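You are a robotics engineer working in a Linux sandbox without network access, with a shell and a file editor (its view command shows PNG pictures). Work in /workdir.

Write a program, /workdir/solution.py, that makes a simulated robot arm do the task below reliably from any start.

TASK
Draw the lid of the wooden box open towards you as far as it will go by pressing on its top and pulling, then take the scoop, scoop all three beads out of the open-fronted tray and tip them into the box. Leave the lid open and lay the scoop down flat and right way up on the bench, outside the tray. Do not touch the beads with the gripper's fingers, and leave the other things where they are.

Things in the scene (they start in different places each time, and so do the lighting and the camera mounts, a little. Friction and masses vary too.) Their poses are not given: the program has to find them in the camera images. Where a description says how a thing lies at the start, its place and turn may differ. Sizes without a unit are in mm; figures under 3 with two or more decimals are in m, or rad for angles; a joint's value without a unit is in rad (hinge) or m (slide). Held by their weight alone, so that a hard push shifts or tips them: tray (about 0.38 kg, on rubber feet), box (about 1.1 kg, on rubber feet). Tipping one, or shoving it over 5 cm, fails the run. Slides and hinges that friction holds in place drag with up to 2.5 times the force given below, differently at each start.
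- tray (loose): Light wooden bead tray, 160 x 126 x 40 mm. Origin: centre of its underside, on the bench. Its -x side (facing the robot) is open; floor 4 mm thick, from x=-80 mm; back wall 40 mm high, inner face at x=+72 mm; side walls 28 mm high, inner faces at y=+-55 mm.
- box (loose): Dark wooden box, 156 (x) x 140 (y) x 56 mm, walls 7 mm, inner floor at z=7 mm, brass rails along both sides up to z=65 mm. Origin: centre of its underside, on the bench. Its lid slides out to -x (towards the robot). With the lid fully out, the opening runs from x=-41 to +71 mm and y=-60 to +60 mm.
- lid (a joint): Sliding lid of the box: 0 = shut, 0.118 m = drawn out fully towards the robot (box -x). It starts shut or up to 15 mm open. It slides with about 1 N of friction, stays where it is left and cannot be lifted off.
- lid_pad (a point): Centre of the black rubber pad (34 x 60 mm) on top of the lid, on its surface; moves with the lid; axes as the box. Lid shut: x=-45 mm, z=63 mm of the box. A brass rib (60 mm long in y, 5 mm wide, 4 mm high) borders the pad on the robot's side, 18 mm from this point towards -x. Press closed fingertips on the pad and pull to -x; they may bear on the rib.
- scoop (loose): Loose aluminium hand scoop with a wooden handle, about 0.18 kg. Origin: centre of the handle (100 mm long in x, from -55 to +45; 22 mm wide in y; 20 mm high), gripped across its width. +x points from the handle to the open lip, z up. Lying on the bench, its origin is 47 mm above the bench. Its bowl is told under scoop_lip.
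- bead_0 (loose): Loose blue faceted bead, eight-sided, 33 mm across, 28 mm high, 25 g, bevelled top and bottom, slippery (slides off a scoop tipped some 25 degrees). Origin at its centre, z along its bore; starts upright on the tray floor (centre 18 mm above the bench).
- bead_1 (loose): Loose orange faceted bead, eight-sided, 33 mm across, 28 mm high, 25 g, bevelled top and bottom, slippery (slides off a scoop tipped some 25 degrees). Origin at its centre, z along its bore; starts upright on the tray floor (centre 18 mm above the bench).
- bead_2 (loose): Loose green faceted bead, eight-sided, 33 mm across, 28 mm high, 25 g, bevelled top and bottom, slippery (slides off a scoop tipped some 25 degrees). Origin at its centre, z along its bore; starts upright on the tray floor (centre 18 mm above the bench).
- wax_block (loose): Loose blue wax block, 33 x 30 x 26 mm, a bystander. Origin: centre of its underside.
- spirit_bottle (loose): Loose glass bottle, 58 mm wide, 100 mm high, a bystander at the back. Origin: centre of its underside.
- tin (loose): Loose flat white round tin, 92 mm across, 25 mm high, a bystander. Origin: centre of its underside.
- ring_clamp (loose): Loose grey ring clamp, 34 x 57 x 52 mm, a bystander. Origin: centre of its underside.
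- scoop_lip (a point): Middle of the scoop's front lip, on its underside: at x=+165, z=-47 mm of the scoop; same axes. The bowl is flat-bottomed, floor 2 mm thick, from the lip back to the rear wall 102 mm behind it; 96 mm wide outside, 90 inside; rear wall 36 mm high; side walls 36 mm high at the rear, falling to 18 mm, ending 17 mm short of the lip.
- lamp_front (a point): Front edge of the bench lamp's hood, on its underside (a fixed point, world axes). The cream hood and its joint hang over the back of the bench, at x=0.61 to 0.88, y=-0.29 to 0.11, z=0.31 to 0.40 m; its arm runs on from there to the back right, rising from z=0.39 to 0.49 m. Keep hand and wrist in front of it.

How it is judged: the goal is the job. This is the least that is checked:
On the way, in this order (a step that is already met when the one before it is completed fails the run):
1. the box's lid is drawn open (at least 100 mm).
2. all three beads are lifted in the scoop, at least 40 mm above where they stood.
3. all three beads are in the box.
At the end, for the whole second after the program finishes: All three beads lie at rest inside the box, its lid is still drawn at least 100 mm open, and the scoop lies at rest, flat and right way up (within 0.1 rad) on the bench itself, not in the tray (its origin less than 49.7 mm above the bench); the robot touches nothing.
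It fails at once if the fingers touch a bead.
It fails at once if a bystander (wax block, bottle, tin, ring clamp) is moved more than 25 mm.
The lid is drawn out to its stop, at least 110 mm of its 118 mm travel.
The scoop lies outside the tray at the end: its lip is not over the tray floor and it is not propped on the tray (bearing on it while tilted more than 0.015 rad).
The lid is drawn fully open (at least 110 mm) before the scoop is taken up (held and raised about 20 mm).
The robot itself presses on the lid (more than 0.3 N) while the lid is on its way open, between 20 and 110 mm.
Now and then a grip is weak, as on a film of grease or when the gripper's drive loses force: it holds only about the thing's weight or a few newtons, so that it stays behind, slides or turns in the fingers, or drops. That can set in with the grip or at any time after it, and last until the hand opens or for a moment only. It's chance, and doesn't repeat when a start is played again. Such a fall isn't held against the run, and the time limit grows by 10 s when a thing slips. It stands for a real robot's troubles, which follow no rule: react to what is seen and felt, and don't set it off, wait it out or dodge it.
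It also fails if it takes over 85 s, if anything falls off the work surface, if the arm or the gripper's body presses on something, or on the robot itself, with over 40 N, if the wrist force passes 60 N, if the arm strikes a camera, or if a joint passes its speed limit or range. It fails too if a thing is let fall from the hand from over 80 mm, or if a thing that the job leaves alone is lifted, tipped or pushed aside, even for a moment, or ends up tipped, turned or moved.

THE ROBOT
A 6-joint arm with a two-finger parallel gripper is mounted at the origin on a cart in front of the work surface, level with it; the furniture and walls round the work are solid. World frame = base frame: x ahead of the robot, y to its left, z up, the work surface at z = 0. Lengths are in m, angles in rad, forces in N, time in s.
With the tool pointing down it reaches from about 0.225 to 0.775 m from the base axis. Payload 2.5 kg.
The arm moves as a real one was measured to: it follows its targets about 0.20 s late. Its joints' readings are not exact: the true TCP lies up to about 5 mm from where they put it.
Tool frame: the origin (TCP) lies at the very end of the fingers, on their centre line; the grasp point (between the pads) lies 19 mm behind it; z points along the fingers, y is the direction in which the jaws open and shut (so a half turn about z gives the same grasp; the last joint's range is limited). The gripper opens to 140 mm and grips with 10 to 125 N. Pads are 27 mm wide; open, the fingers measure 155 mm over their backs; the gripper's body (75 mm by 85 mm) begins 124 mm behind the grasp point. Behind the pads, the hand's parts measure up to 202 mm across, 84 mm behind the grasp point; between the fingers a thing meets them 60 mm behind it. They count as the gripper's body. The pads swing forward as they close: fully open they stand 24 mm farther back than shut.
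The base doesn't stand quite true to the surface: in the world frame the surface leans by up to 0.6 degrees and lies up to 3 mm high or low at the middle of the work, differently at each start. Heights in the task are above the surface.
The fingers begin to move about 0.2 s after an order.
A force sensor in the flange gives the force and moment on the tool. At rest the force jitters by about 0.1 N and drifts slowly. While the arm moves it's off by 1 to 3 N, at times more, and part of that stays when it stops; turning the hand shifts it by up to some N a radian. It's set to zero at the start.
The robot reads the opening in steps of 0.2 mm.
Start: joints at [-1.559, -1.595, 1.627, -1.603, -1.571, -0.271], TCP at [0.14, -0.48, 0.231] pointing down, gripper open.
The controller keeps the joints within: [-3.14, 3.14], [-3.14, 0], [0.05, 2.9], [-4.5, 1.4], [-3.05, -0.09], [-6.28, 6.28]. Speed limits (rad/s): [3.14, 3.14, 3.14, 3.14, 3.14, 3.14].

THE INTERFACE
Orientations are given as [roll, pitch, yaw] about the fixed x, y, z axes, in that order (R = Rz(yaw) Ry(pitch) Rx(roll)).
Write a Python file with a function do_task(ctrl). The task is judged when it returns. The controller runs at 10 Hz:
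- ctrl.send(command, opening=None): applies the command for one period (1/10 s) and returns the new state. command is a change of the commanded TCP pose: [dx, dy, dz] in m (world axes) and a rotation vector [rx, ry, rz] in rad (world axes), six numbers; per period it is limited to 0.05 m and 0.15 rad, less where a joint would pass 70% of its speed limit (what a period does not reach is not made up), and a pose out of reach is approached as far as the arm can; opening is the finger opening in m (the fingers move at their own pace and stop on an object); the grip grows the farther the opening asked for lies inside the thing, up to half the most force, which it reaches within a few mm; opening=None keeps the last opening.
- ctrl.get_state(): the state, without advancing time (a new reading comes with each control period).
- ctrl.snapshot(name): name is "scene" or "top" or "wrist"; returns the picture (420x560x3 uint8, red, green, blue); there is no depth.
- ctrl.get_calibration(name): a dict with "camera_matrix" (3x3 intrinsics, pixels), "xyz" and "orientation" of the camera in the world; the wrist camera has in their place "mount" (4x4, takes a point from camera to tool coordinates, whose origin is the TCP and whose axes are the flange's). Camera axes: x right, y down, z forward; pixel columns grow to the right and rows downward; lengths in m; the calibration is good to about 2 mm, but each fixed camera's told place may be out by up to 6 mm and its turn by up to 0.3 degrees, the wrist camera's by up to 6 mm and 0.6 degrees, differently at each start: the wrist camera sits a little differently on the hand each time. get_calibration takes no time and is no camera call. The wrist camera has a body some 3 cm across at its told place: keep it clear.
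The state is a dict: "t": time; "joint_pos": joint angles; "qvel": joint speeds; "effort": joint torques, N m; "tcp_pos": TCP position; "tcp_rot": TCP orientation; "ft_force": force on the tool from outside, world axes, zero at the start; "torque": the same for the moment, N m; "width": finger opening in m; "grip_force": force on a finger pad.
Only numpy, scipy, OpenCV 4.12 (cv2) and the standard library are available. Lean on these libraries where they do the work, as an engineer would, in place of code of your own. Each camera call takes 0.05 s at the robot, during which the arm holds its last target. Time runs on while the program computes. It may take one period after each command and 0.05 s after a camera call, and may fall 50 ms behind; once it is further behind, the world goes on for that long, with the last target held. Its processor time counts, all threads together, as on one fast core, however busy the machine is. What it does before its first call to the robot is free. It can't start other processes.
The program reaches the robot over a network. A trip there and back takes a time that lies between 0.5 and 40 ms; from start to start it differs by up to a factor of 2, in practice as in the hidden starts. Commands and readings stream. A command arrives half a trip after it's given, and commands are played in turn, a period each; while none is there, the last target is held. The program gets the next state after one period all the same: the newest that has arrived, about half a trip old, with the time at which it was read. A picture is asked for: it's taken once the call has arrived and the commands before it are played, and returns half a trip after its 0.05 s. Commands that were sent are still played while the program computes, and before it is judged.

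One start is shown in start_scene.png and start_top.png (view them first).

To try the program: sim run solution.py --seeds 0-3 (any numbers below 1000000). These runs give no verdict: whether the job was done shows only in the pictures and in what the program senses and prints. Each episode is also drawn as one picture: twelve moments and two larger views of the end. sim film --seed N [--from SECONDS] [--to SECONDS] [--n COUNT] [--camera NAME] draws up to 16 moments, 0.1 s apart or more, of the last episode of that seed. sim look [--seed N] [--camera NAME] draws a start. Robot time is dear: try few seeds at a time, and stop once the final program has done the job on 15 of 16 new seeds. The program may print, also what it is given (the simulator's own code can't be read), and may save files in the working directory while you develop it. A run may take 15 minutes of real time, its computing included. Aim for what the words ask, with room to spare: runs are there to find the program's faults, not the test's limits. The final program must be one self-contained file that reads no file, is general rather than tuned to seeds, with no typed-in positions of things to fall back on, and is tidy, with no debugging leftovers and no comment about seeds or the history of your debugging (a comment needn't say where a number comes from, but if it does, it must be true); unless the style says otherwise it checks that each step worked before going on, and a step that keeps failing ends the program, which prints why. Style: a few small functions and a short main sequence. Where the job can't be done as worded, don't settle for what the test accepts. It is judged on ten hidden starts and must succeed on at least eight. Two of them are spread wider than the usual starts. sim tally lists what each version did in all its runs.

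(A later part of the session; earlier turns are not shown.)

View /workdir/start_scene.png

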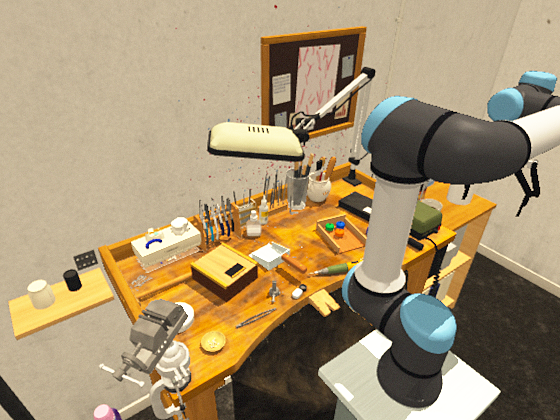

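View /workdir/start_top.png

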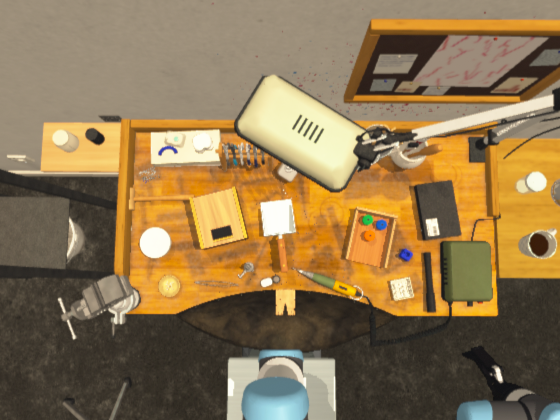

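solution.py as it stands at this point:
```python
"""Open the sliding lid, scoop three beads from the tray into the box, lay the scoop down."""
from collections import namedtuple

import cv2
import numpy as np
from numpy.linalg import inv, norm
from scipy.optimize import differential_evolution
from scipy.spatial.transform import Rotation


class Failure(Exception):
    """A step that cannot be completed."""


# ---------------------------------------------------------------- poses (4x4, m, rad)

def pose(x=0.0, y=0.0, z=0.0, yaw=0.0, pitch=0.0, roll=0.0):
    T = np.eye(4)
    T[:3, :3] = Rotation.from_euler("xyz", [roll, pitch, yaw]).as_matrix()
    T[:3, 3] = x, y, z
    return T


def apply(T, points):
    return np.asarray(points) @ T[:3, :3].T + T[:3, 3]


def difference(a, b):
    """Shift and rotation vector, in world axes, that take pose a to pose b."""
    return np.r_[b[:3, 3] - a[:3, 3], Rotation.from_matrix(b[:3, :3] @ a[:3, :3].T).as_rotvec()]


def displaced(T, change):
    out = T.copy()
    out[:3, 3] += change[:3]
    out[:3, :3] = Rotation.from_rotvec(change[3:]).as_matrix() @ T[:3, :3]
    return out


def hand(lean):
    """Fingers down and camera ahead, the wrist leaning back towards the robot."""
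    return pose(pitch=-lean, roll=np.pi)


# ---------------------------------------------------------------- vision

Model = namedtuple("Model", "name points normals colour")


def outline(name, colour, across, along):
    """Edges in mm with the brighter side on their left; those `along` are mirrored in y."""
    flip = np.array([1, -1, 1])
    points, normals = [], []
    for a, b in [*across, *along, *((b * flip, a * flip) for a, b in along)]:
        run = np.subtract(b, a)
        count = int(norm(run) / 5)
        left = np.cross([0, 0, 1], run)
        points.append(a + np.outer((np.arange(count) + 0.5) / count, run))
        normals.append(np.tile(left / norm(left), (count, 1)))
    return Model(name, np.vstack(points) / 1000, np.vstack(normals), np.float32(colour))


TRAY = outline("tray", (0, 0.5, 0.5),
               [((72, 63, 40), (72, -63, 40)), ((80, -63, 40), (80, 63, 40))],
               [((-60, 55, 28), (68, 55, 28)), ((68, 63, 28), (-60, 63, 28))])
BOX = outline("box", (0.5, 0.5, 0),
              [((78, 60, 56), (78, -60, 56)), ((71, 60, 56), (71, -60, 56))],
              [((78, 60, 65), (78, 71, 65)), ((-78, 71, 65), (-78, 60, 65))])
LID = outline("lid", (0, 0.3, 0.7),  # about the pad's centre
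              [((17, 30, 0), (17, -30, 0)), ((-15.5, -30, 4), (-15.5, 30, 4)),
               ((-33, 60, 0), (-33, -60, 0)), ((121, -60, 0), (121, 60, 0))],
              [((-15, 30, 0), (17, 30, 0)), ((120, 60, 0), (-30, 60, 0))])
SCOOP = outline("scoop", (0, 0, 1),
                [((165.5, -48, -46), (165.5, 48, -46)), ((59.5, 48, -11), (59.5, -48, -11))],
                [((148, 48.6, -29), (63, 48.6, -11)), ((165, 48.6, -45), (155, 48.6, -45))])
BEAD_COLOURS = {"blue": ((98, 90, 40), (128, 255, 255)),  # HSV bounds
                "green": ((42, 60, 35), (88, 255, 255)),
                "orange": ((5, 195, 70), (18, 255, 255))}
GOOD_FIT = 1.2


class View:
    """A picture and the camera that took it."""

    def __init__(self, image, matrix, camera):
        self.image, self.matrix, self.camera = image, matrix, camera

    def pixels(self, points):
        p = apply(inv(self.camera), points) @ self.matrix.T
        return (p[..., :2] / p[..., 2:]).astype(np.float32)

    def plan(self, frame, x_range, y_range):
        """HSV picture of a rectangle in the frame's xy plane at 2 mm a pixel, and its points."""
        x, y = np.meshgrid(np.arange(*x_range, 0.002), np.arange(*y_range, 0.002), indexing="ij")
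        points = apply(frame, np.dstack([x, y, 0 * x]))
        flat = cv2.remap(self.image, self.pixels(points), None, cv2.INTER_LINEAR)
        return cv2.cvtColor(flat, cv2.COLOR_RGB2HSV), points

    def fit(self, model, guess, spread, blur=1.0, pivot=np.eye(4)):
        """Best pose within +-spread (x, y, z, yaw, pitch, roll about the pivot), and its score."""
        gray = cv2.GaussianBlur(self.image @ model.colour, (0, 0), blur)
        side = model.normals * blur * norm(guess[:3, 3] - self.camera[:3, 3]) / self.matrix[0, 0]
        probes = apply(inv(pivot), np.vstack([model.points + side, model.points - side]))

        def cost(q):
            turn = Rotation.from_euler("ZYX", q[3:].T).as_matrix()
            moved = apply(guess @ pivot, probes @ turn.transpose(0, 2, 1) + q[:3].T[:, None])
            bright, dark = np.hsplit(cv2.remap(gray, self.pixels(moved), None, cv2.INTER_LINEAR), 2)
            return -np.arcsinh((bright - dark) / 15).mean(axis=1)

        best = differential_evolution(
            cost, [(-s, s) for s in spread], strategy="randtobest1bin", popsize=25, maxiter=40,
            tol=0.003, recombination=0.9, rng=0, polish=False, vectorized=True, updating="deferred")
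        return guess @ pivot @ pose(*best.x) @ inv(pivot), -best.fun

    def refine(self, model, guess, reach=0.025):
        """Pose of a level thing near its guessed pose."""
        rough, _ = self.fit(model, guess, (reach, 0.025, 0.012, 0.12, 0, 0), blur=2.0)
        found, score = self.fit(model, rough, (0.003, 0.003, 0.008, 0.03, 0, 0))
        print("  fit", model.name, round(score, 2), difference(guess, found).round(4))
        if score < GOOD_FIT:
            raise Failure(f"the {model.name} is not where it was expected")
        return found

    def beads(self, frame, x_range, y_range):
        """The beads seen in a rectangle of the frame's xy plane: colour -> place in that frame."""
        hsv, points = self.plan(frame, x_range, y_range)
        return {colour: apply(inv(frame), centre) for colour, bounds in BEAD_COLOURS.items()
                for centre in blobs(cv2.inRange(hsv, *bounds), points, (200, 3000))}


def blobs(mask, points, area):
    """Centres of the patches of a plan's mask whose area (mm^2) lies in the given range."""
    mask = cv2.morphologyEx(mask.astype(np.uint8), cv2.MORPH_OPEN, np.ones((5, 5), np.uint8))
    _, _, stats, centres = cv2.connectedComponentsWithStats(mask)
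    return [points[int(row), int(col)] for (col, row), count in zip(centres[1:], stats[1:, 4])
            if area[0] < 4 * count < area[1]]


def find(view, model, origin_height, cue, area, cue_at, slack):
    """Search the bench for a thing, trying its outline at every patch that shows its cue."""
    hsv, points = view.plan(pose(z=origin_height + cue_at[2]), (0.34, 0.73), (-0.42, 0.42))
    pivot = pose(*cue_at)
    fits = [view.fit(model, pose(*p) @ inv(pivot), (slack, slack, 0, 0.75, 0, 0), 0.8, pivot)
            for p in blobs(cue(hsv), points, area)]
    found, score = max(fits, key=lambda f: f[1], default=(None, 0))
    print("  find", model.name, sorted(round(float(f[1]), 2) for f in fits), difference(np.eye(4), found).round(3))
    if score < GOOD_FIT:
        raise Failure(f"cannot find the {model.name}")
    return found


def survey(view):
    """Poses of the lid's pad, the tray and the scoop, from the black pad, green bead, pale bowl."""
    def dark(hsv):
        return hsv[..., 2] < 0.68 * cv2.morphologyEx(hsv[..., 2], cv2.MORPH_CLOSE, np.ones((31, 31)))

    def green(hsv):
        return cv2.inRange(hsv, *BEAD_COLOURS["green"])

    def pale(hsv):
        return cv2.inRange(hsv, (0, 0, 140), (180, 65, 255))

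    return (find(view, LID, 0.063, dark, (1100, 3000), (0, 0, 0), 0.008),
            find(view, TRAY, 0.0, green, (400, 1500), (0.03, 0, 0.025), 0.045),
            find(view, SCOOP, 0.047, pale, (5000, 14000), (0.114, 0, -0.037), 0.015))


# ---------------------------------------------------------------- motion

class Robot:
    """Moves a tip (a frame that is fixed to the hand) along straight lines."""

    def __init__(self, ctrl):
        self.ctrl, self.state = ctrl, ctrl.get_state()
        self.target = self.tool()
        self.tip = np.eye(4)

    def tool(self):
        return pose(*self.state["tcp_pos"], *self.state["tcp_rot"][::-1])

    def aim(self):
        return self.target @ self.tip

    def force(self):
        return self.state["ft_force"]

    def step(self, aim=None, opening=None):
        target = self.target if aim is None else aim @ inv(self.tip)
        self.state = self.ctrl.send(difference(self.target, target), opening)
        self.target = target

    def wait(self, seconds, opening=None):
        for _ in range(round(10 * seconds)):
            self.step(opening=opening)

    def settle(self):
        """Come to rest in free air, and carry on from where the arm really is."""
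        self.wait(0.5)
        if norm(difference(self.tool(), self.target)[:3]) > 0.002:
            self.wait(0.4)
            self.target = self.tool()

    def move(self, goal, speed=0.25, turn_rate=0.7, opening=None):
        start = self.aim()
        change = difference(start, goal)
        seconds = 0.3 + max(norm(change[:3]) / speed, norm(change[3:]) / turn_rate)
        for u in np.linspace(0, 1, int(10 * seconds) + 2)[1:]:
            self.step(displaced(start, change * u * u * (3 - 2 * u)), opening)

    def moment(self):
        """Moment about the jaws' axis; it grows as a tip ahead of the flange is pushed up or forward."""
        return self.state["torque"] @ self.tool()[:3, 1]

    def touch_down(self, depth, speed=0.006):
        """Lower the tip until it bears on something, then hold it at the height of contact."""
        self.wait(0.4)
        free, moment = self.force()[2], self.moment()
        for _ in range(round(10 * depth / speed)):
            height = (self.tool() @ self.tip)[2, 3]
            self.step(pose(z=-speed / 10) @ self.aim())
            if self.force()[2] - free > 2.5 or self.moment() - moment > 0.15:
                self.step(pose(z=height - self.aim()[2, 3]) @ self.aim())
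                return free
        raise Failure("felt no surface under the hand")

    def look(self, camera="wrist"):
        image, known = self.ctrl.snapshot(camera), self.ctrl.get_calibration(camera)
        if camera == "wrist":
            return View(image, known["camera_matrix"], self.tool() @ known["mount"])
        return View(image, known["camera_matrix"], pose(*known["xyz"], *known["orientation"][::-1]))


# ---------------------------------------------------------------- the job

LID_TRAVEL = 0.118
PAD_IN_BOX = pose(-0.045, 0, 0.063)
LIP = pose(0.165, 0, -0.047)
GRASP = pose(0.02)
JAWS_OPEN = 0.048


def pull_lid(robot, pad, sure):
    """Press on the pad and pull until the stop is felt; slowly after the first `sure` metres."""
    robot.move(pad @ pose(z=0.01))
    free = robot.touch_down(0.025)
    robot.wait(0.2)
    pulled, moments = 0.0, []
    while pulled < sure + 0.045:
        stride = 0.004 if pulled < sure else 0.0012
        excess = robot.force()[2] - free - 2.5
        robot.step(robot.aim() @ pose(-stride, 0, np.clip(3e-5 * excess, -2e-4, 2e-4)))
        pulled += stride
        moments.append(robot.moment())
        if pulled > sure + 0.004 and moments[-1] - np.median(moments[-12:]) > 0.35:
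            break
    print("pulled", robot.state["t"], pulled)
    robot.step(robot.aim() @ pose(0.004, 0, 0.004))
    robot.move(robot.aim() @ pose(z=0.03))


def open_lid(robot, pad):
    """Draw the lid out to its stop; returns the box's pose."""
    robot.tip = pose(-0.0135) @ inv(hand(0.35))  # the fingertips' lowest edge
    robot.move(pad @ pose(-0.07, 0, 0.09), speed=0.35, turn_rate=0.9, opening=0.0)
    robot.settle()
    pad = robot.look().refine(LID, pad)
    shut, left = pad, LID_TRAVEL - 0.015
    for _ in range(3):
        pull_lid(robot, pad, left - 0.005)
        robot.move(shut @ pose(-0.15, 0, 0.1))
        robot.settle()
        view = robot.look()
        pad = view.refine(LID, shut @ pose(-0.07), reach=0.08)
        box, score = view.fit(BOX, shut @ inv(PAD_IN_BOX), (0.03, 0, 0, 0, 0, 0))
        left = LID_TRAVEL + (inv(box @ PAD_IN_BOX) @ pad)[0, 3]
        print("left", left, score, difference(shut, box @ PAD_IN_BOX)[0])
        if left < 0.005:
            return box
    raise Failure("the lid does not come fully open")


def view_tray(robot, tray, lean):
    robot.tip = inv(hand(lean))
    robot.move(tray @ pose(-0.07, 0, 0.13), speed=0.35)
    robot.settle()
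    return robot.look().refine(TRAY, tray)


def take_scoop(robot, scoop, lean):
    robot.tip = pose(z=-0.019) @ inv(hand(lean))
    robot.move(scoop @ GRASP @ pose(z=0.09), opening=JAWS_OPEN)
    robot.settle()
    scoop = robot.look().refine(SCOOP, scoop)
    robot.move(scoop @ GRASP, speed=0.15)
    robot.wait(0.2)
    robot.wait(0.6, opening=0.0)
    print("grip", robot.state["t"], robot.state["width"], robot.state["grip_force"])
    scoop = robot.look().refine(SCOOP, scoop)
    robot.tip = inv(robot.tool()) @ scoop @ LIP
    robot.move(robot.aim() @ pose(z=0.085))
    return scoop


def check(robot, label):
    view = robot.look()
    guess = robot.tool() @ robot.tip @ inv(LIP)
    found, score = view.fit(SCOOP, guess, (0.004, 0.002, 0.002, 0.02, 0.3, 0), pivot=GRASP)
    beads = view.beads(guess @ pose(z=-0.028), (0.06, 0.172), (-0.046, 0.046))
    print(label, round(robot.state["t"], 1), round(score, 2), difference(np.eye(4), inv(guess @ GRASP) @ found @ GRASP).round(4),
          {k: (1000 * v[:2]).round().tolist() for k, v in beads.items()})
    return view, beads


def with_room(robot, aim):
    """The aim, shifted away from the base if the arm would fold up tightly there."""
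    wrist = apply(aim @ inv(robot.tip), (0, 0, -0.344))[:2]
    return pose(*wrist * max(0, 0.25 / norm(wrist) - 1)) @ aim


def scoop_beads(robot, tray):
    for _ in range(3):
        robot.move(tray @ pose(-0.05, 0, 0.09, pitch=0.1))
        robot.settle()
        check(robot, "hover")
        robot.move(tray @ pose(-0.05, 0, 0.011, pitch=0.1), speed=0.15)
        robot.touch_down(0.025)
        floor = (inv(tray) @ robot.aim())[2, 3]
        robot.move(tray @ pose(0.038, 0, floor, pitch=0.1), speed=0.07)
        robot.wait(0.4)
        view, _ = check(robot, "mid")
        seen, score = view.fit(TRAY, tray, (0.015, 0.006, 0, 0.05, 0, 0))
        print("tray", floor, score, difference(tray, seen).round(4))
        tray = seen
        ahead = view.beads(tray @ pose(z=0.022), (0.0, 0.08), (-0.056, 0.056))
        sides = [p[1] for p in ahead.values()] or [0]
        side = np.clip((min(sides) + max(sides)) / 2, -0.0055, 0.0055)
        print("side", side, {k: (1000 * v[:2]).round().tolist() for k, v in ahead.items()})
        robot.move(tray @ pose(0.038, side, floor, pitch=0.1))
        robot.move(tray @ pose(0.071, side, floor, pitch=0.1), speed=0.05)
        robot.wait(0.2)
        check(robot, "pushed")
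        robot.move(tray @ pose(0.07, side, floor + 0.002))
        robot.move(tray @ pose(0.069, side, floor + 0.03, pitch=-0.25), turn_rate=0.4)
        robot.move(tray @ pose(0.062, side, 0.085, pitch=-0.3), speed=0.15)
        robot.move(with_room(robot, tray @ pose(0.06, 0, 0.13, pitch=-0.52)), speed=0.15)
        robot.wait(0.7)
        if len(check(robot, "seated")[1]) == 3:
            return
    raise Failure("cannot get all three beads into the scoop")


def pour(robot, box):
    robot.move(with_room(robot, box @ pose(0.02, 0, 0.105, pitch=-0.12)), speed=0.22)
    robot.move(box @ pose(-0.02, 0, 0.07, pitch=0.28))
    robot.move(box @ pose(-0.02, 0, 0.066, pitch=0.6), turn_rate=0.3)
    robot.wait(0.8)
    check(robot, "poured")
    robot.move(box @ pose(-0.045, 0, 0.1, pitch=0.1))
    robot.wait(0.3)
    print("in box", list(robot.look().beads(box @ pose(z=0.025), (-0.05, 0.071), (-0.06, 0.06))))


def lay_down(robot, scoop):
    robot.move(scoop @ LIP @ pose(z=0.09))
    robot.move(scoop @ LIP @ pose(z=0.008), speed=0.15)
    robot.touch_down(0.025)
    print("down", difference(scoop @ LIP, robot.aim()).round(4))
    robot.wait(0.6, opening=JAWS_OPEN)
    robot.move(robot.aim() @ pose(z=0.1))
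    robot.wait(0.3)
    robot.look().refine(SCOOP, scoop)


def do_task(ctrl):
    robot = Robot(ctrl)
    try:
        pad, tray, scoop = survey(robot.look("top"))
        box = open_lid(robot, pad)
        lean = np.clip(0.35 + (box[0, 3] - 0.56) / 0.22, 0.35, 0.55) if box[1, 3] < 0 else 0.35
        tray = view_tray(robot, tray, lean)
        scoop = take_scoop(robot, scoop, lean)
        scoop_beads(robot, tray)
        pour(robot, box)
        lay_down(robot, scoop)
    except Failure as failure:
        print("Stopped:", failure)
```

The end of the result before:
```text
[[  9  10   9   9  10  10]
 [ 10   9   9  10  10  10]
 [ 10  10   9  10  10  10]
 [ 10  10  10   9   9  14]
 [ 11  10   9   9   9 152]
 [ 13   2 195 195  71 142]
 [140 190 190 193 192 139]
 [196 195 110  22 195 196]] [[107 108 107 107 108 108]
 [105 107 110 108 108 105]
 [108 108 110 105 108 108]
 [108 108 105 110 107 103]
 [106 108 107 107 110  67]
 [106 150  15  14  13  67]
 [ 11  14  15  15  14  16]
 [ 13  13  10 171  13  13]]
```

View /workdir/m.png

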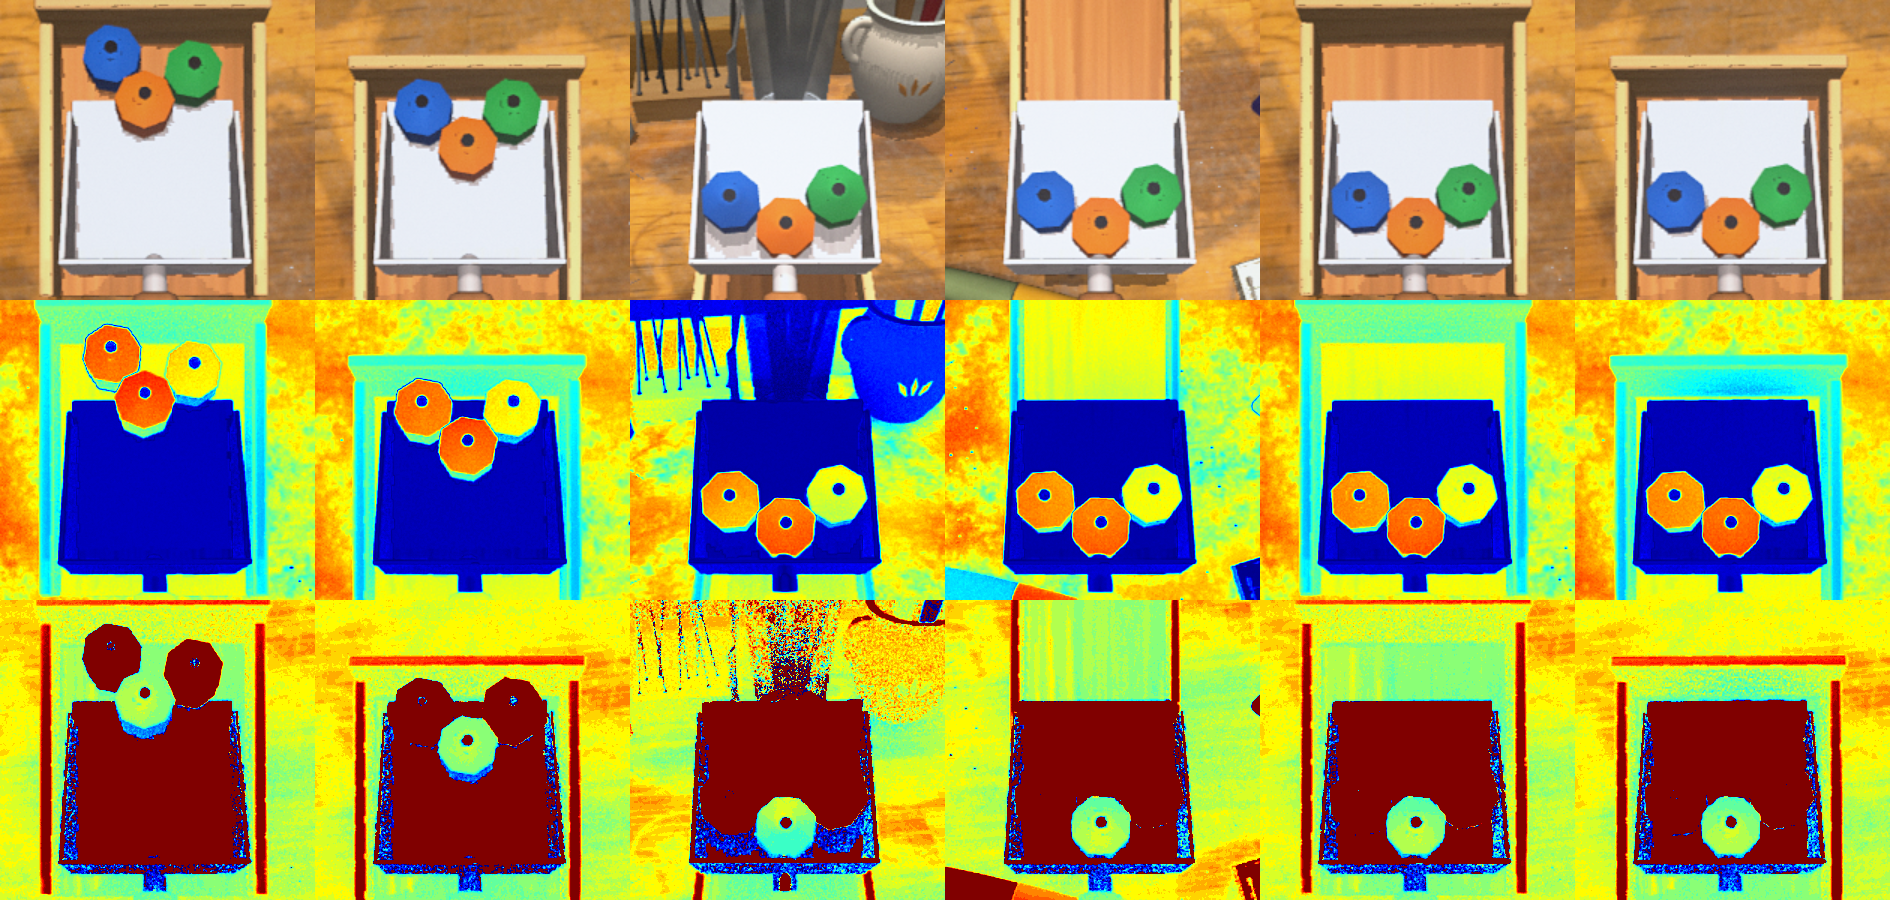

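```bash
cd /workdir; cat > solution.py <<'E'
"""Open the sliding lid, scoop the three beads from the tray into the box, lay the scoop down."""
from collections import namedtuple
from types import SimpleNamespace

import cv2
import numpy as np
from numpy.linalg import inv, norm
from scipy.optimize import differential_evolution
from scipy.spatial.transform import Rotation


class Failure(Exception):
    """A step did not work."""


# ---------------------------------------------------------------- poses (4x4; m, rad)

def pose(x=0.0, y=0.0, z=0.0, yaw=0.0, pitch=0.0, roll=0.0):
    """A positive pitch turns the x axis downward."""
    T = np.eye(4)
    T[:3, :3] = Rotation.from_euler("xyz", [roll, pitch, yaw]).as_matrix()
    T[:3, 3] = x, y, z
    return T


def apply(T, points):
    return np.asarray(points) @ T[:3, :3].T + T[:3, 3]


def difference(a, b):
    """Shift and rotation vector, in world axes, that take pose a to pose b."""
    return np.r_[b[:3, 3] - a[:3, 3], Rotation.from_matrix(b[:3, :3] @ a[:3, :3].T).as_rotvec()]


def displaced(T, change):
    out = T.copy()
    out[:3, 3] += change[:3]
    out[:3, :3] = Rotation.from_rotvec(change[3:]).as_matrix() @ T[:3, :3]
    return out


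def level(lean):
    """A level frame, seen from a hand that points down with its wrist leaning back."""
    return inv(pose(pitch=-lean, roll=np.pi))


LID_TRAVEL = 0.118
PAD_IN_BOX = pose(-0.045, 0, 0.063)
LIP = pose(0.165, 0, -0.047)  # in the scoop
GRASP = pose(0.02)  # in the scoop
JAWS_OPEN = 0.048  # clears the handle, yet misses things standing beside it

# ---------------------------------------------------------------- vision

Model = namedtuple("Model", "name points normals colour")


def outline(name, colour, across, mirrored):
    """Sample edges (mm), each brighter on its left in the given mix of red, green and blue."""
    flip = np.array([1, -1, 1])
    points, normals = [], []
    for a, b in [*across, *mirrored, *((b * flip, a * flip) for a, b in mirrored)]:
        run = np.subtract(b, a)
        count = int(norm(run) / 5)
        left = np.cross([0, 0, 1], run)
        points.append(a + np.outer((np.arange(count) + 0.5) / count, run))
        normals.append(np.tile(left / norm(left), (count, 1)))
    return Model(name, np.vstack(points) / 1000, np.vstack(normals), np.float32(colour))


TRAY = outline("tray", (0, 0.5, 0.5),
               [((72, 63, 40), (72, -63, 40)), ((80, -63, 40), (80, 63, 40))],
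               [((-60, 55, 28), (68, 55, 28)), ((68, 63, 28), (-60, 63, 28))])
BOX = outline("box", (0.5, 0.5, 0),
              [((78, 60, 56), (78, -60, 56)), ((71, 60, 56), (71, -60, 56))],
              [((78, 60, 65), (78, 71, 65)), ((-78, 71, 65), (-78, 60, 65))])
LID = outline("lid", (0, 0.3, 0.7),  # about the pad's centre
              [((17, 30, 0), (17, -30, 0)), ((-15.5, -30, 4), (-15.5, 30, 4)),
               ((-33, 60, 0), (-33, -60, 0)), ((121, -60, 0), (121, 60, 0))],
              [((-15, 30, 0), (17, 30, 0)), ((120, 60, 0), (-30, 60, 0))])
SCOOP = outline("scoop", (0, 0, 1),
                [((165.5, -48, -46), (165.5, 48, -46)), ((59.5, 48, -11), (59.5, -48, -11))],
                [((148, 48.6, -29), (63, 48.6, -11)), ((165, 48.6, -45), (155, 48.6, -45))])
GOOD_FIT = 1.2
GREEN = (42, 60, 35), (88, 255, 255)  # HSV bounds
BLUE = (98, 90, 40), (128, 255, 255)


class View:
    """A picture and the camera that took it."""

    def __init__(self, image, matrix, camera):
        self.image, self.matrix, self.camera = image, matrix, camera

    def pixels(self, points):
        p = apply(inv(self.camera), points) @ self.matrix.T
        return (p[..., :2] / p[..., 2:]).astype(np.float32)

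    def plan(self, frame, x_range, y_range):
        """HSV picture of a rectangle in the frame's xy plane at 2 mm a pixel, and its points."""
        x, y = np.meshgrid(np.arange(*x_range, 0.002), np.arange(*y_range, 0.002), indexing="ij")
        points = apply(frame, np.dstack([x, y, 0 * x]))
        flat = cv2.remap(self.image, self.pixels(points), None, cv2.INTER_LINEAR)
        return cv2.cvtColor(flat, cv2.COLOR_RGB2HSV), points

    def fit(self, model, guess, spread, blur=1.0, pivot=np.eye(4)):
        """Best pose within +-spread (x, y, z, yaw, pitch, roll about the pivot), and its score."""
        gray = cv2.GaussianBlur(self.image @ model.colour, (0, 0), blur)
        side = model.normals * blur * norm(guess[:3, 3] - self.camera[:3, 3]) / self.matrix[0, 0]
        probes = apply(inv(pivot), np.vstack([model.points + side, model.points - side]))

        def cost(q):
            turn = Rotation.from_euler("ZYX", q[3:].T).as_matrix()
            moved = apply(guess @ pivot, probes @ turn.transpose(0, 2, 1) + q[:3].T[:, None])
            values = cv2.remap(gray, self.pixels(moved), None, cv2.INTER_LINEAR)
            bright, dark = np.hsplit(values, 2)
            return -np.arcsinh((bright - dark) / 15).mean(axis=1)

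        best = differential_evolution(
            cost, [(-s, s) for s in spread], strategy="randtobest1bin", popsize=25, maxiter=40,
            tol=0.003, recombination=0.9, rng=0, polish=False, vectorized=True, updating="deferred")
        return guess @ pivot @ pose(*best.x) @ inv(pivot), -best.fun

    def refine(self, model, guess, reach=0.025):
        """Pose of a level thing that lies near its guessed pose."""
        rough, _ = self.fit(model, guess, (reach, 0.025, 0.012, 0.12, 0, 0), blur=2.0)
        found, score = self.fit(model, rough, (0.003, 0.003, 0.008, 0.03, 0, 0))
        print("  fit", model.name, round(score, 2), difference(guess, found).round(4))  #D
        if score < GOOD_FIT:
            raise Failure(f"the {model.name} does not lie where it was expected")
        return found

    def beads(self, frame, x_range, y_range, vivid):
        """Colour -> place in the frame, of the beads in a rectangle of its xy plane.

        `vivid` is the saturation that tells the orange bead from what lies behind it.
        """
        hsv, points = self.plan(frame, x_range, y_range)
        colours = {"blue": BLUE, "green": GREEN, "orange": ((5, vivid, 70), (18, 255, 255))}
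        return {colour: apply(inv(frame), centre) for colour, bounds in colours.items()
                for centre in blobs(cv2.inRange(hsv, *bounds), points, (200, 3000))}


def blobs(mask, points, area):
    """Centres of the patches of a plan's mask whose area (mm^2) lies in the given range."""
    mask = cv2.morphologyEx(mask.astype(np.uint8), cv2.MORPH_OPEN, np.ones((5, 5), np.uint8))
    _, _, stats, centres = cv2.connectedComponentsWithStats(mask)
    return [points[int(row), int(col)] for (col, row), count in zip(centres[1:], stats[1:, 4])
            if area[0] < 4 * count < area[1]]


def find(view, model, height, cue, area, cue_at, slack):
    """Search the bench for a thing, trying its outline at every patch that shows its cue."""
    hsv, points = view.plan(pose(z=height + cue_at[2]), (0.34, 0.73), (-0.42, 0.42))
    pivot = pose(*cue_at)
    fits = [view.fit(model, pose(*p) @ inv(pivot), (slack, slack, 0, 0.75, 0, 0), 0.8, pivot)
            for p in blobs(cue(hsv), points, area)]
    found, score = max(fits, key=lambda fit: fit[1], default=(None, 0))
    if score < GOOD_FIT:
        raise Failure(f"cannot find the {model.name}")
    print("  find", model.name, round(score, 2), difference(np.eye(4), found).round(3))  #D
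    return found


def find_pad(view):
    def dark(hsv):
        value = hsv[..., 2]
        return value < 0.68 * cv2.morphologyEx(value, cv2.MORPH_CLOSE, np.ones((31, 31)))
    return find(view, LID, 0.063, dark, (1100, 3000), (0, 0, 0), 0.008)


def find_tray(view):
    def green(hsv):
        return cv2.inRange(hsv, *GREEN)
    return find(view, TRAY, 0.0, green, (400, 1500), (0.03, 0, 0.025), 0.045)


def find_scoop(view):
    def pale(hsv):
        return cv2.inRange(hsv, (0, 0, 140), (180, 65, 255))
    return find(view, SCOOP, 0.047, pale, (4000, 14000), (0.114, 0, -0.037), 0.025)


# ---------------------------------------------------------------- motion

class Robot:
    """Moves `tip`, a frame that is fixed to the hand."""

    def __init__(self, ctrl):
        self.ctrl, self.state = ctrl, ctrl.get_state()
        self.target = self.tool()
        self.tip = np.eye(4)

    def tool(self):
        return pose(*self.state["tcp_pos"], *self.state["tcp_rot"][::-1])

    def aim(self):
        return self.target @ self.tip

    def force(self):
        return self.state["ft_force"]

    def moment(self):
        """Moment about the jaws' axis; it grows as the tip is pushed forward or the lip up."""
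        return self.state["torque"] @ self.tool()[:3, 1]

    def holds(self):
        return 0.012 < self.state["width"] < 0.03

    def step(self, aim=None, opening=None):
        target = self.target if aim is None else aim @ inv(self.tip)
        self.state = self.ctrl.send(difference(self.target, target), opening)
        self.target = target

    def wait(self, seconds, opening=None):
        for _ in range(round(10 * seconds)):
            self.step(opening=opening)

    def settle(self):
        """Come to rest in free air, and carry on from where the arm really is."""
        self.wait(0.5)
        if norm(difference(self.tool(), self.target)[:3]) > 0.002:
            self.wait(0.4)
            self.target = self.tool()

    def crowding(self, aim):
        """How far the aim would have to move outward for the elbow not to fold up tightly."""
        wrist = apply(aim @ inv(self.tip), (0, 0, -0.344))[:2]
        return max(0.0, 0.26 - norm(wrist))

    def follow(self, aims, opening=None):
        """Pass through the aims, one a period; back off if the hand meets a hard push."""
        recent = [(self.force(), self.aim())] * 4
        for aim in aims:
            self.step(aim, opening)
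            force, earlier = recent.pop(0)
            if norm(self.force() - force) > 15:
                self.step(earlier)
                raise Failure("the hand ran into something")
            recent.append((self.force(), self.tool() @ self.tip))

    def move(self, goal, speed=0.25, turn_rate=0.7, opening=None):
        """Go straight to the goal, but bow outward where the way passes close to the base."""
        start = self.aim()
        change = difference(start, goal)
        seconds = 0.3 + max(norm(change[:3]) / speed, norm(change[3:]) / turn_rate)
        ends = (self.crowding(start) + self.crowding(goal)) / 2
        bow = max(0.0, self.crowding(displaced(start, change / 2)) - ends)
        t = np.linspace(0, 1, int(10 * seconds) + 2)[1:]
        self.follow([pose(4 * u * (1 - u) * bow) @ displaced(start, u * change)
                     for u in t * t * (3 - 2 * t)], opening)

    def touch_down(self, depth, speed=0.006):
        """Lower the tip until it just bears on something; returns the upward force in free air."""
        self.wait(0.4)
        free, moment = self.force()[2], self.moment()
        for _ in range(round(10 * depth / speed)):
            height = (self.tool() @ self.tip)[2, 3]
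            self.step(pose(z=-speed / 10) @ self.aim())
            if self.force()[2] - free > 2.5 or abs(self.moment() - moment) > 0.15:
                self.step(pose(z=height - self.aim()[2, 3]) @ self.aim())
                return free
        raise Failure("felt no surface under the hand")

    def look(self, camera="wrist"):
        image, known = self.ctrl.snapshot(camera), self.ctrl.get_calibration(camera)
        place = (self.tool() @ known["mount"] if camera == "wrist"
                 else pose(*known["xyz"], *known["orientation"][::-1]))
        return View(image, known["camera_matrix"], place)


# ---------------------------------------------------------------- the lid

def pull_lid(robot, pad, sure):
    """Press on the pad and pull until the stop is felt, slowly after the first `sure` metres."""
    robot.move(pad @ pose(z=0.01))
    free = robot.touch_down(0.025)
    robot.wait(0.2)
    pulled, moments = 0.0, []
    while pulled < sure + 0.045:
        stride = 0.004 if pulled < sure else 0.0012
        excess = robot.force()[2] - free - 2.5  # pressing hard on the open lid would tip the box
        robot.step(robot.aim() @ pose(-stride, 0, np.clip(3e-5 * excess, -2e-4, 2e-4)))
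        pulled += stride
        moments.append(robot.moment())
        if pulled > sure + 0.004 and moments[-1] - np.median(moments[-12:]) > 0.35:
            break
    robot.step(robot.aim() @ pose(0.004, 0, 0.004))
    robot.move(robot.aim() @ pose(z=0.03))


def open_lid(robot, pad):
    """Draw the lid out to its stop; returns the box's pose."""
    robot.tip = pose(-0.0135) @ level(0.35)  # the fingertips' lowest edge
    robot.move(pad @ pose(-0.07, 0, 0.09), speed=0.35, turn_rate=0.9, opening=0.0)
    robot.settle()
    start = pad = robot.look().refine(LID, pad)
    left = LID_TRAVEL - 0.015
    for _ in range(3):
        pull_lid(robot, pad, left - 0.005)
        robot.move(start @ pose(-0.15, 0, 0.1))
        robot.settle()
        view = robot.look()
        pad = view.refine(LID, start @ pose(-0.07), reach=0.08)
        box, _ = view.fit(BOX, start @ inv(PAD_IN_BOX), (0.03, 0, 0, 0, 0, 0))
        left = LID_TRAVEL + (inv(box @ PAD_IN_BOX) @ pad)[0, 3]
        print("left", round(left, 4), round(_, 2))  #D
        if left < 0.005:
            return box
    raise Failure("the lid does not come fully open")


# ---------------------------------------------------------------- the scoop

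def grip_lean(box):
    """Lean of the hand on the handle that keeps it in front of the lamp while it pours."""
    under_lamp = box[1, 3] < 0.15
    return np.clip(0.35 + (box[0, 3] - 0.56) / 0.22, 0.35, 0.55) if under_lamp else 0.35


def view_tray(robot, scene):
    """Measure the tray from close by; returns the beads that lie in it."""
    robot.tip = level(scene.lean)
    robot.move(scene.tray @ pose(-0.07, 0, 0.13), speed=0.35)
    robot.settle()
    view = robot.look()
    scene.tray = view.refine(TRAY, scene.tray)
    floor, _ = view.plan(scene.tray @ pose(z=0.004), (-0.05, 0.06), (-0.045, 0.045))
    scene.vivid = int(np.median(floor[..., 1])) + 22
    return beads_in_tray(view, scene, -0.07)


def beads_in_tray(view, scene, beyond):
    return view.beads(scene.tray @ pose(z=0.022), (beyond, 0.074), (-0.056, 0.056), scene.vivid)


def take_scoop(robot, scene):
    """Grip the handle and lift; from here on the robot's tip is the scoop's lip."""
    robot.tip = scene.grip
    robot.move(scene.scoop @ GRASP @ pose(z=0.09), opening=JAWS_OPEN)
    robot.settle()
    scene.scoop = robot.look().refine(SCOOP, scene.scoop)
    robot.move(scene.scoop @ GRASP, speed=0.15)
    robot.wait(0.2)
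    robot.wait(0.7, opening=0.0)
    robot.tip = inv(robot.tool()) @ robot.look().refine(SCOOP, scene.scoop) @ LIP
    robot.move(robot.aim() @ pose(z=0.1))
    check_grip(robot)


def see_scoop(robot, view):
    """The scoop's pose as it now sits in the fingers, or None if it is not seen there."""
    assumed = robot.tool() @ robot.tip @ inv(LIP)
    near, near_score = view.fit(SCOOP, assumed, (0.003, 0.002, 0.002, 0.02, 0.04, 0), pivot=GRASP)
    if near_score > 1.9:
        return near
    hanging = assumed @ GRASP @ pose(pitch=0.3) @ inv(GRASP)
    rough, _ = view.fit(SCOOP, hanging, (0.035, 0.002, 0.015, 0.03, 0.7, 0), 2.0, GRASP)
    far, far_score = view.fit(SCOOP, rough, (0.003, 0.002, 0.003, 0.02, 0.04, 0), pivot=GRASP)
    print("   scores", round(near_score, 2), round(far_score, 2), difference(np.eye(4), inv(assumed @ GRASP) @ far @ GRASP).round(3))  #D
    found, score = (far, far_score) if far_score > near_score + 0.25 else (near, near_score)
    return found if score > GOOD_FIT else None


def check_grip(robot):
    """Look that the scoop has not moved in the fingers; returns the view and the beads in it."""
    view = robot.look()
    scoop = see_scoop(robot, view) if robot.holds() else None
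    if scoop is None or norm(difference(robot.tool() @ robot.tip, scoop @ LIP)[:3]) > 0.012:
        raise Failure("the scoop slipped in the fingers")
    print("  grip", round(robot.state["t"], 1), round(robot.state["grip_force"]), {k: (1000 * v[:2]).round().tolist() for k, v in view.beads(scoop @ pose(z=-0.028), (0.06, 0.159), (-0.046, 0.046), 120).items()})  #D
    return view, view.beads(scoop @ pose(z=-0.028), (0.06, 0.159), (-0.046, 0.046), 120)


def in_tray(scene, x, z, y=0.0):
    """Aim for the lip; it is steep until the heel has passed whatever lies before the tray."""
    return scene.tray @ pose(x, y, z, pitch=np.interp(x, (-0.035, 0.038), (0.38, 0.1)))


def sweep(robot, scene, beads):
    """Set the lip down before the beads and slide it under them, against the back wall."""
    entry = np.clip(min(p[0] for p in beads.values()) - 0.032, -0.078, 0.025)
    robot.move(in_tray(scene, entry, 0.09))
    robot.settle()
    check_grip(robot)
    robot.move(in_tray(scene, entry, 0.013), speed=0.15)
    robot.touch_down(0.025)
    floor = (inv(scene.tray) @ robot.aim())[2, 3]
    robot.move(in_tray(scene, 0.038, floor), speed=0.06, turn_rate=0.3)
    robot.wait(0.4)
    view, _ = check_grip(robot)
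    scene.tray, score = view.fit(TRAY, scene.tray, (0.02, 0.006, 0, 0.05, 0, 0))
    if score < GOOD_FIT:
        raise Failure("the tray has been pushed out of line")
    # Three beads abreast are wider than the bowl: they only ride on the lip if it is centred.
    sides = [p[1] for p in beads_in_tray(view, scene, 0.02).values()] or [0.0]
    side = np.clip((min(sides) + max(sides)) / 2, -0.0055, 0.0055)
    print("sweep", entry.round(3), floor.round(4), round(score, 2), np.round(sides, 3), scene.vivid)  #D
    robot.move(in_tray(scene, 0.038, floor, side))
    robot.move(in_tray(scene, 0.071, floor, side), speed=0.05)
    robot.move(scene.tray @ pose(0.071, side, floor + 0.002))
    robot.move(scene.tray @ pose(0.07, side, floor + 0.035, pitch=-0.15), speed=0.08)
    check_grip(robot)
    robot.move(scene.tray @ pose(0.06, side, 0.115, pitch=-0.2), speed=0.15)


def seat_beads(robot, scene):
    """Tilt back so that the beads slide to the rear and leave the lip free for more."""
    tilted = scene.tray @ pose(0.06, 0, 0.17, pitch=-0.5)
    robot.move(pose(1.3 * robot.crowding(tilted) + 0.01) @ tilted, speed=0.15)
    robot.wait(0.6)
    robot.move(scene.tray @ pose(-0.02, 0, 0.09, pitch=-0.05), speed=0.15)
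    robot.settle()


def load_scoop(robot, scene, beads):
    """Sweep the tray until the scoop holds every bead that is wanted."""
    for _ in range(3):
        sweep(robot, scene, beads)
        if scene.wanted <= set(check_grip(robot)[1]):
            return
        seat_beads(robot, scene)
        view, held = check_grip(robot)
        if scene.wanted <= set(held):
            return robot.move(robot.aim() @ pose(z=0.025, pitch=-0.1))
        beads = beads_in_tray(view, scene, 0.01) or beads
    raise Failure("cannot get all the beads into the scoop")


def pour(robot, scene):
    """Carry the beads to the box and tip them in from just above its rim."""
    robot.move(scene.box @ pose(0.0, 0, 0.11, pitch=-0.15), speed=0.22)
    check_grip(robot)
    robot.move(scene.box @ pose(-0.02, 0, 0.07, pitch=0.25))
    for pitch in (0.6, 0.7, 0.8):
        robot.move(scene.box @ pose(-0.02, 0, 0.066, pitch=pitch), turn_rate=0.3)
        robot.wait(0.8)
        if not check_grip(robot)[1]:
            robot.move(scene.box @ pose(-0.04, 0, 0.1, pitch=0.1))
            return
    raise Failure("the beads stay in the scoop")


def lay_down(robot, scene):
    """Put the scoop back where it lay, however it now sits in the fingers, and let go."""
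    lip, robot.tip = robot.tip, scene.grip
    robot.move(pose(z=max(0.0, 0.2 - robot.aim()[2, 3])) @ robot.aim())
    robot.move(scene.home @ GRASP @ pose(z=0.155))
    robot.settle()
    if robot.holds():
        robot.tip = lip
        scoop = see_scoop(robot, robot.look())
        if scoop is None:
            raise Failure("cannot see how the scoop sits in the fingers")
        robot.tip = inv(robot.tool()) @ scoop @ LIP
        droop = difference(scene.home, scoop)[3:] @ scene.home[:3, 1]
        robot.move(scene.home @ LIP @ pose(z=0.01 + 0.1 * max(0, -droop), pitch=droop), speed=0.15)
        robot.touch_down(0.03)
        # With the lip on the bench, a drooping scoop turns flat as the hand swings down about it.
        start, lever = robot.aim(), (inv(scene.home) @ robot.tool() @ scene.grip)[:3, 3]
        lever -= (inv(scene.home) @ start)[:3, 3]
        print("droop", droop.round(3), lever.round(3), difference(scene.home @ LIP, start).round(4))  #D
        robot.follow(pose(*scene.home[:3, :3] @ (apply(pose(pitch=-a), lever) - lever)) @ start
                     for a in np.linspace(0, max(0, droop), int(30 * max(0, droop)) + 2))
        robot.wait(0.2)
    robot.wait(0.6, opening=JAWS_OPEN)
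    robot.tip = scene.grip
    robot.move(scene.home @ GRASP @ pose(z=0.13))
    robot.settle()
    view = robot.look()
    scene.scoop = view.refine(SCOOP, find_scoop(view))


def count_box(robot, scene):
    """Strike the beads that are seen in the box off those that are wanted."""
    robot.tip = level(0.35)
    robot.move(scene.box @ pose(min(-0.02, 0.55 - scene.box[0, 3]), 0, 0.16), speed=0.35)
    robot.settle()
    inside = scene.box @ pose(z=0.025)
    scene.wanted -= set(robot.look().beads(inside, (-0.06, 0.072), (-0.062, 0.062), scene.vivid))


def move_beads(robot, scene):
    """Get the beads into the box; after a mishap, lay the scoop down and take a fresh grip."""
    for _ in range(3):
        beads = view_tray(robot, scene)
        print("beads", {k: (1000 * v[:2]).round().tolist() for k, v in beads.items()})  #D
        if not beads:
            break
        try:
            take_scoop(robot, scene)
            load_scoop(robot, scene, beads)
            pour(robot, scene)
        except Failure as mishap:
            print(f"At {robot.state['t']:.0f} s {mishap}.")
        lay_down(robot, scene)
        count_box(robot, scene)
        if not scene.wanted:
            return
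    raise Failure(f"not seen in the box: {', '.join(sorted(scene.wanted))}")


def do_task(ctrl):
    robot = Robot(ctrl)
    try:
        top = robot.look("top")
        pad, tray, scoop = find_pad(top), find_tray(top), find_scoop(top)
        box = open_lid(robot, pad)
        lean = grip_lean(box)
        scene = SimpleNamespace(box=box, tray=tray, scoop=scoop, home=None, vivid=None, lean=lean,
                                grip=pose(z=-0.019) @ level(lean), wanted={"blue", "green", "orange"})
        move_beads(robot, scene)
        print("Done: the beads are in the box and the scoop is on the bench.")
    except Failure as failure:
        print(f"Stopped: {failure}.")
E
python3 - <<'E'
s=open('/workdir/solution.py').read()
s=s.replace("""    robot.move(scene.scoop @ GRASP, speed=0.15)
""","""    if scene.home is None:
        scene.home = scene.scoop
    robot.move(scene.scoop @ GRASP, speed=0.15)
""")
open('/workdir/solution.py','w').write(s)
E
cat > off.py <<'E'
import solution as S, kin, sys
from solution import *
from scipy.optimize import least_squares
class C:
    def __init__(s): s.T=pose(0.1395,-0.48,0.2312,-1.288,0,np.pi); s.q=kin.q0.copy(); s.rec=[]; s.lab=''; s.t=0
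    def get_state(s): return dict(t=s.t,tcp_pos=s.T[:3,3],tcp_rot=Rotation.from_matrix(s.T[:3,:3]).as_euler('xyz'),ft_force=np.zeros(3),torque=np.zeros(3),width=.02,grip_force=60)
    def send(s,c,o=None):
        s.T=displaced(s.T,c); s.t+=.1
        if norm(c)>1e-9:
            q=s.q.copy()
            for _ in range(3):
                F=kin.fk(q); E=F[-1]@kin.tool; Z=[np.eye(4)]+F[:-1]
                J=np.array([np.r_[np.cross(z[:3,2],E[:3,3]-z[:3,3]),z[:3,2]] for z in Z]).T
                q=q+np.linalg.solve(J,difference(E,s.T))
            cam=apply(s.T,(.08,0,-.224))
            s.rec.append((s.lab,q[2],abs(q-s.q).max()*10,min(kin.clear(q)),cam[0] if -.31<cam[1]<.13 and cam[2]>.29 else 0,abs(c[:3]).max()/.05)); s.q=q
        return s.get_state()
def run(b,t,sc):
    c=C(); r=Robot(c); box=pose(b[0],b[1],0,b[2]); tray=pose(t[0],t[1],0,t[2]); scoop=pose(sc[0],sc[1],.047,sc[2]); lean=grip_lean(box)
    class V:
        def refine(s,m,g,reach=0): return box@PAD_IN_BOX@pose(-.118) if reach else g
        def fit(s,m,g,*a,**k): return g,2.5
        def plan(s,*a): return np.zeros((3,3,3)),0
        def beads(s,*a): return {}
    r.look=lambda *a:V(); r.touch_down=lambda d:(r.step(pose(z=-.009)@r.aim()),-2.5)[1]; S.find_scoop=lambda v:scoop; S.print=lambda *a:0
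    scene=SimpleNamespace(box=box,tray=tray,scoop=scoop,home=None,vivid=0,lean=lean,grip=pose(z=-0.019)@level(lean),wanted=set())
    for lab,f in [('lid',lambda:open_lid(r,box@PAD_IN_BOX)),('view',lambda:view_tray(r,scene)),('take',lambda:take_scoop(r,scene)),('sweep',lambda:sweep(r,scene,{1:[-.0]})),('seat',lambda:seat_beads(r,scene)),('sweep',lambda:sweep(r,scene,{1:[.05]})),('pour',lambda:pour(r,scene)),('lay',lambda:lay_down(r,scene)),('count',lambda:count_box(r,scene))]:
        c.lab=lab; f()
    R=c.rec; m=lambda i,f=max:(lambda x:"%s %.3f"%(x[0],x[i]))(f(R,key=lambda x:x[i]))
    print(b,t,sc,"lean %.2f"%lean,'| q3',m(1),'| q3 not seat %.2f'%max(x[1] for x in R if x[0]!='seat'),'| qd',m(2),'| cam',m(4),'| step',m(5))
for a in [((.574,-.3,.12),(.548,.2,.19),(.46,-.03,.12)),((.61,-.25,.15),(.52,.2,.2),(.43,0,0)),((.49,.23,.27),(.51,-.19,-.3),(.43,-.06,-.2)),((.5,-.17,-.23),(.51,.17,.25),(.43,.05,.2)),((.47,.15,.3),(.48,-.16,-.4),(.41,0,.3)),((.63,-.17,0),(.5,.17,.3),(.42,0,0)),((.58,-.16,-.2),(.62,.17,-.3),(.5,0,0)),((.58,.16,-.2),(.62,-.17,.3),(.5,0,0))]: run(*a)
E
python3 off.py
```

```text
(0.574, -0.3, 0.12) (0.548, 0.2, 0.19) (0.46, -0.03, 0.12) lean 0.41 | q3 seat 2.655 | q3 not seat 2.55 | qd view 1.298 | cam pour 0.577 | step view 0.844
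(0.61, -0.25, 0.15) (0.52, 0.2, 0.2) (0.43, 0, 0) lean 0.55 | q3 seat 2.712 | q3 not seat 2.69 | qd seat 1.294 | cam pour 0.587 | step view 0.817
(0.49, 0.23, 0.27) (0.51, -0.19, -0.3) (0.43, -0.06, -0.2) lean 0.35 | q3 seat 2.620 | q3 not seat 2.57 | qd lid 1.597 | cam count 0.464 | step lid 0.854
(0.5, -0.17, -0.23) (0.51, 0.17, 0.25) (0.43, 0.05, 0.2) lean 0.35 | q3 seat 2.617 | q3 not seat 2.58 | qd view 1.426 | cam pour 0.515 | step view 0.696
(0.47, 0.15, 0.3) (0.48, -0.16, -0.4) (0.41, 0, 0.3) lean 0.35 | q3 sweep 2.644 | q3 not seat 2.64 | qd lid 1.523 | cam count 0.446 | step lid 0.859
(0.63, -0.17, 0) (0.5, 0.17, 0.3) (0.42, 0, 0) lean 0.55 | q3 sweep 2.785 | q3 not seat 2.79 | qd seat 1.454 | cam pour 0.607 | step view 0.735
(0.58, -0.16, -0.2) (0.62, 0.17, -0.3) (0.5, 0, 0) lean 0.44 | q3 pour 2.547 | q3 not seat 2.55 | qd view 1.226 | cam pour 0.578 | step view 0.669
(0.58, 0.16, -0.2) (0.62, -0.17, 0.3) (0.5, 0, 0) lean 0.35 | q3 pour 2.447 | q3 not seat 2.45 | qd lid 1.610 | cam sweep 0.556 | step lid 0.825
```

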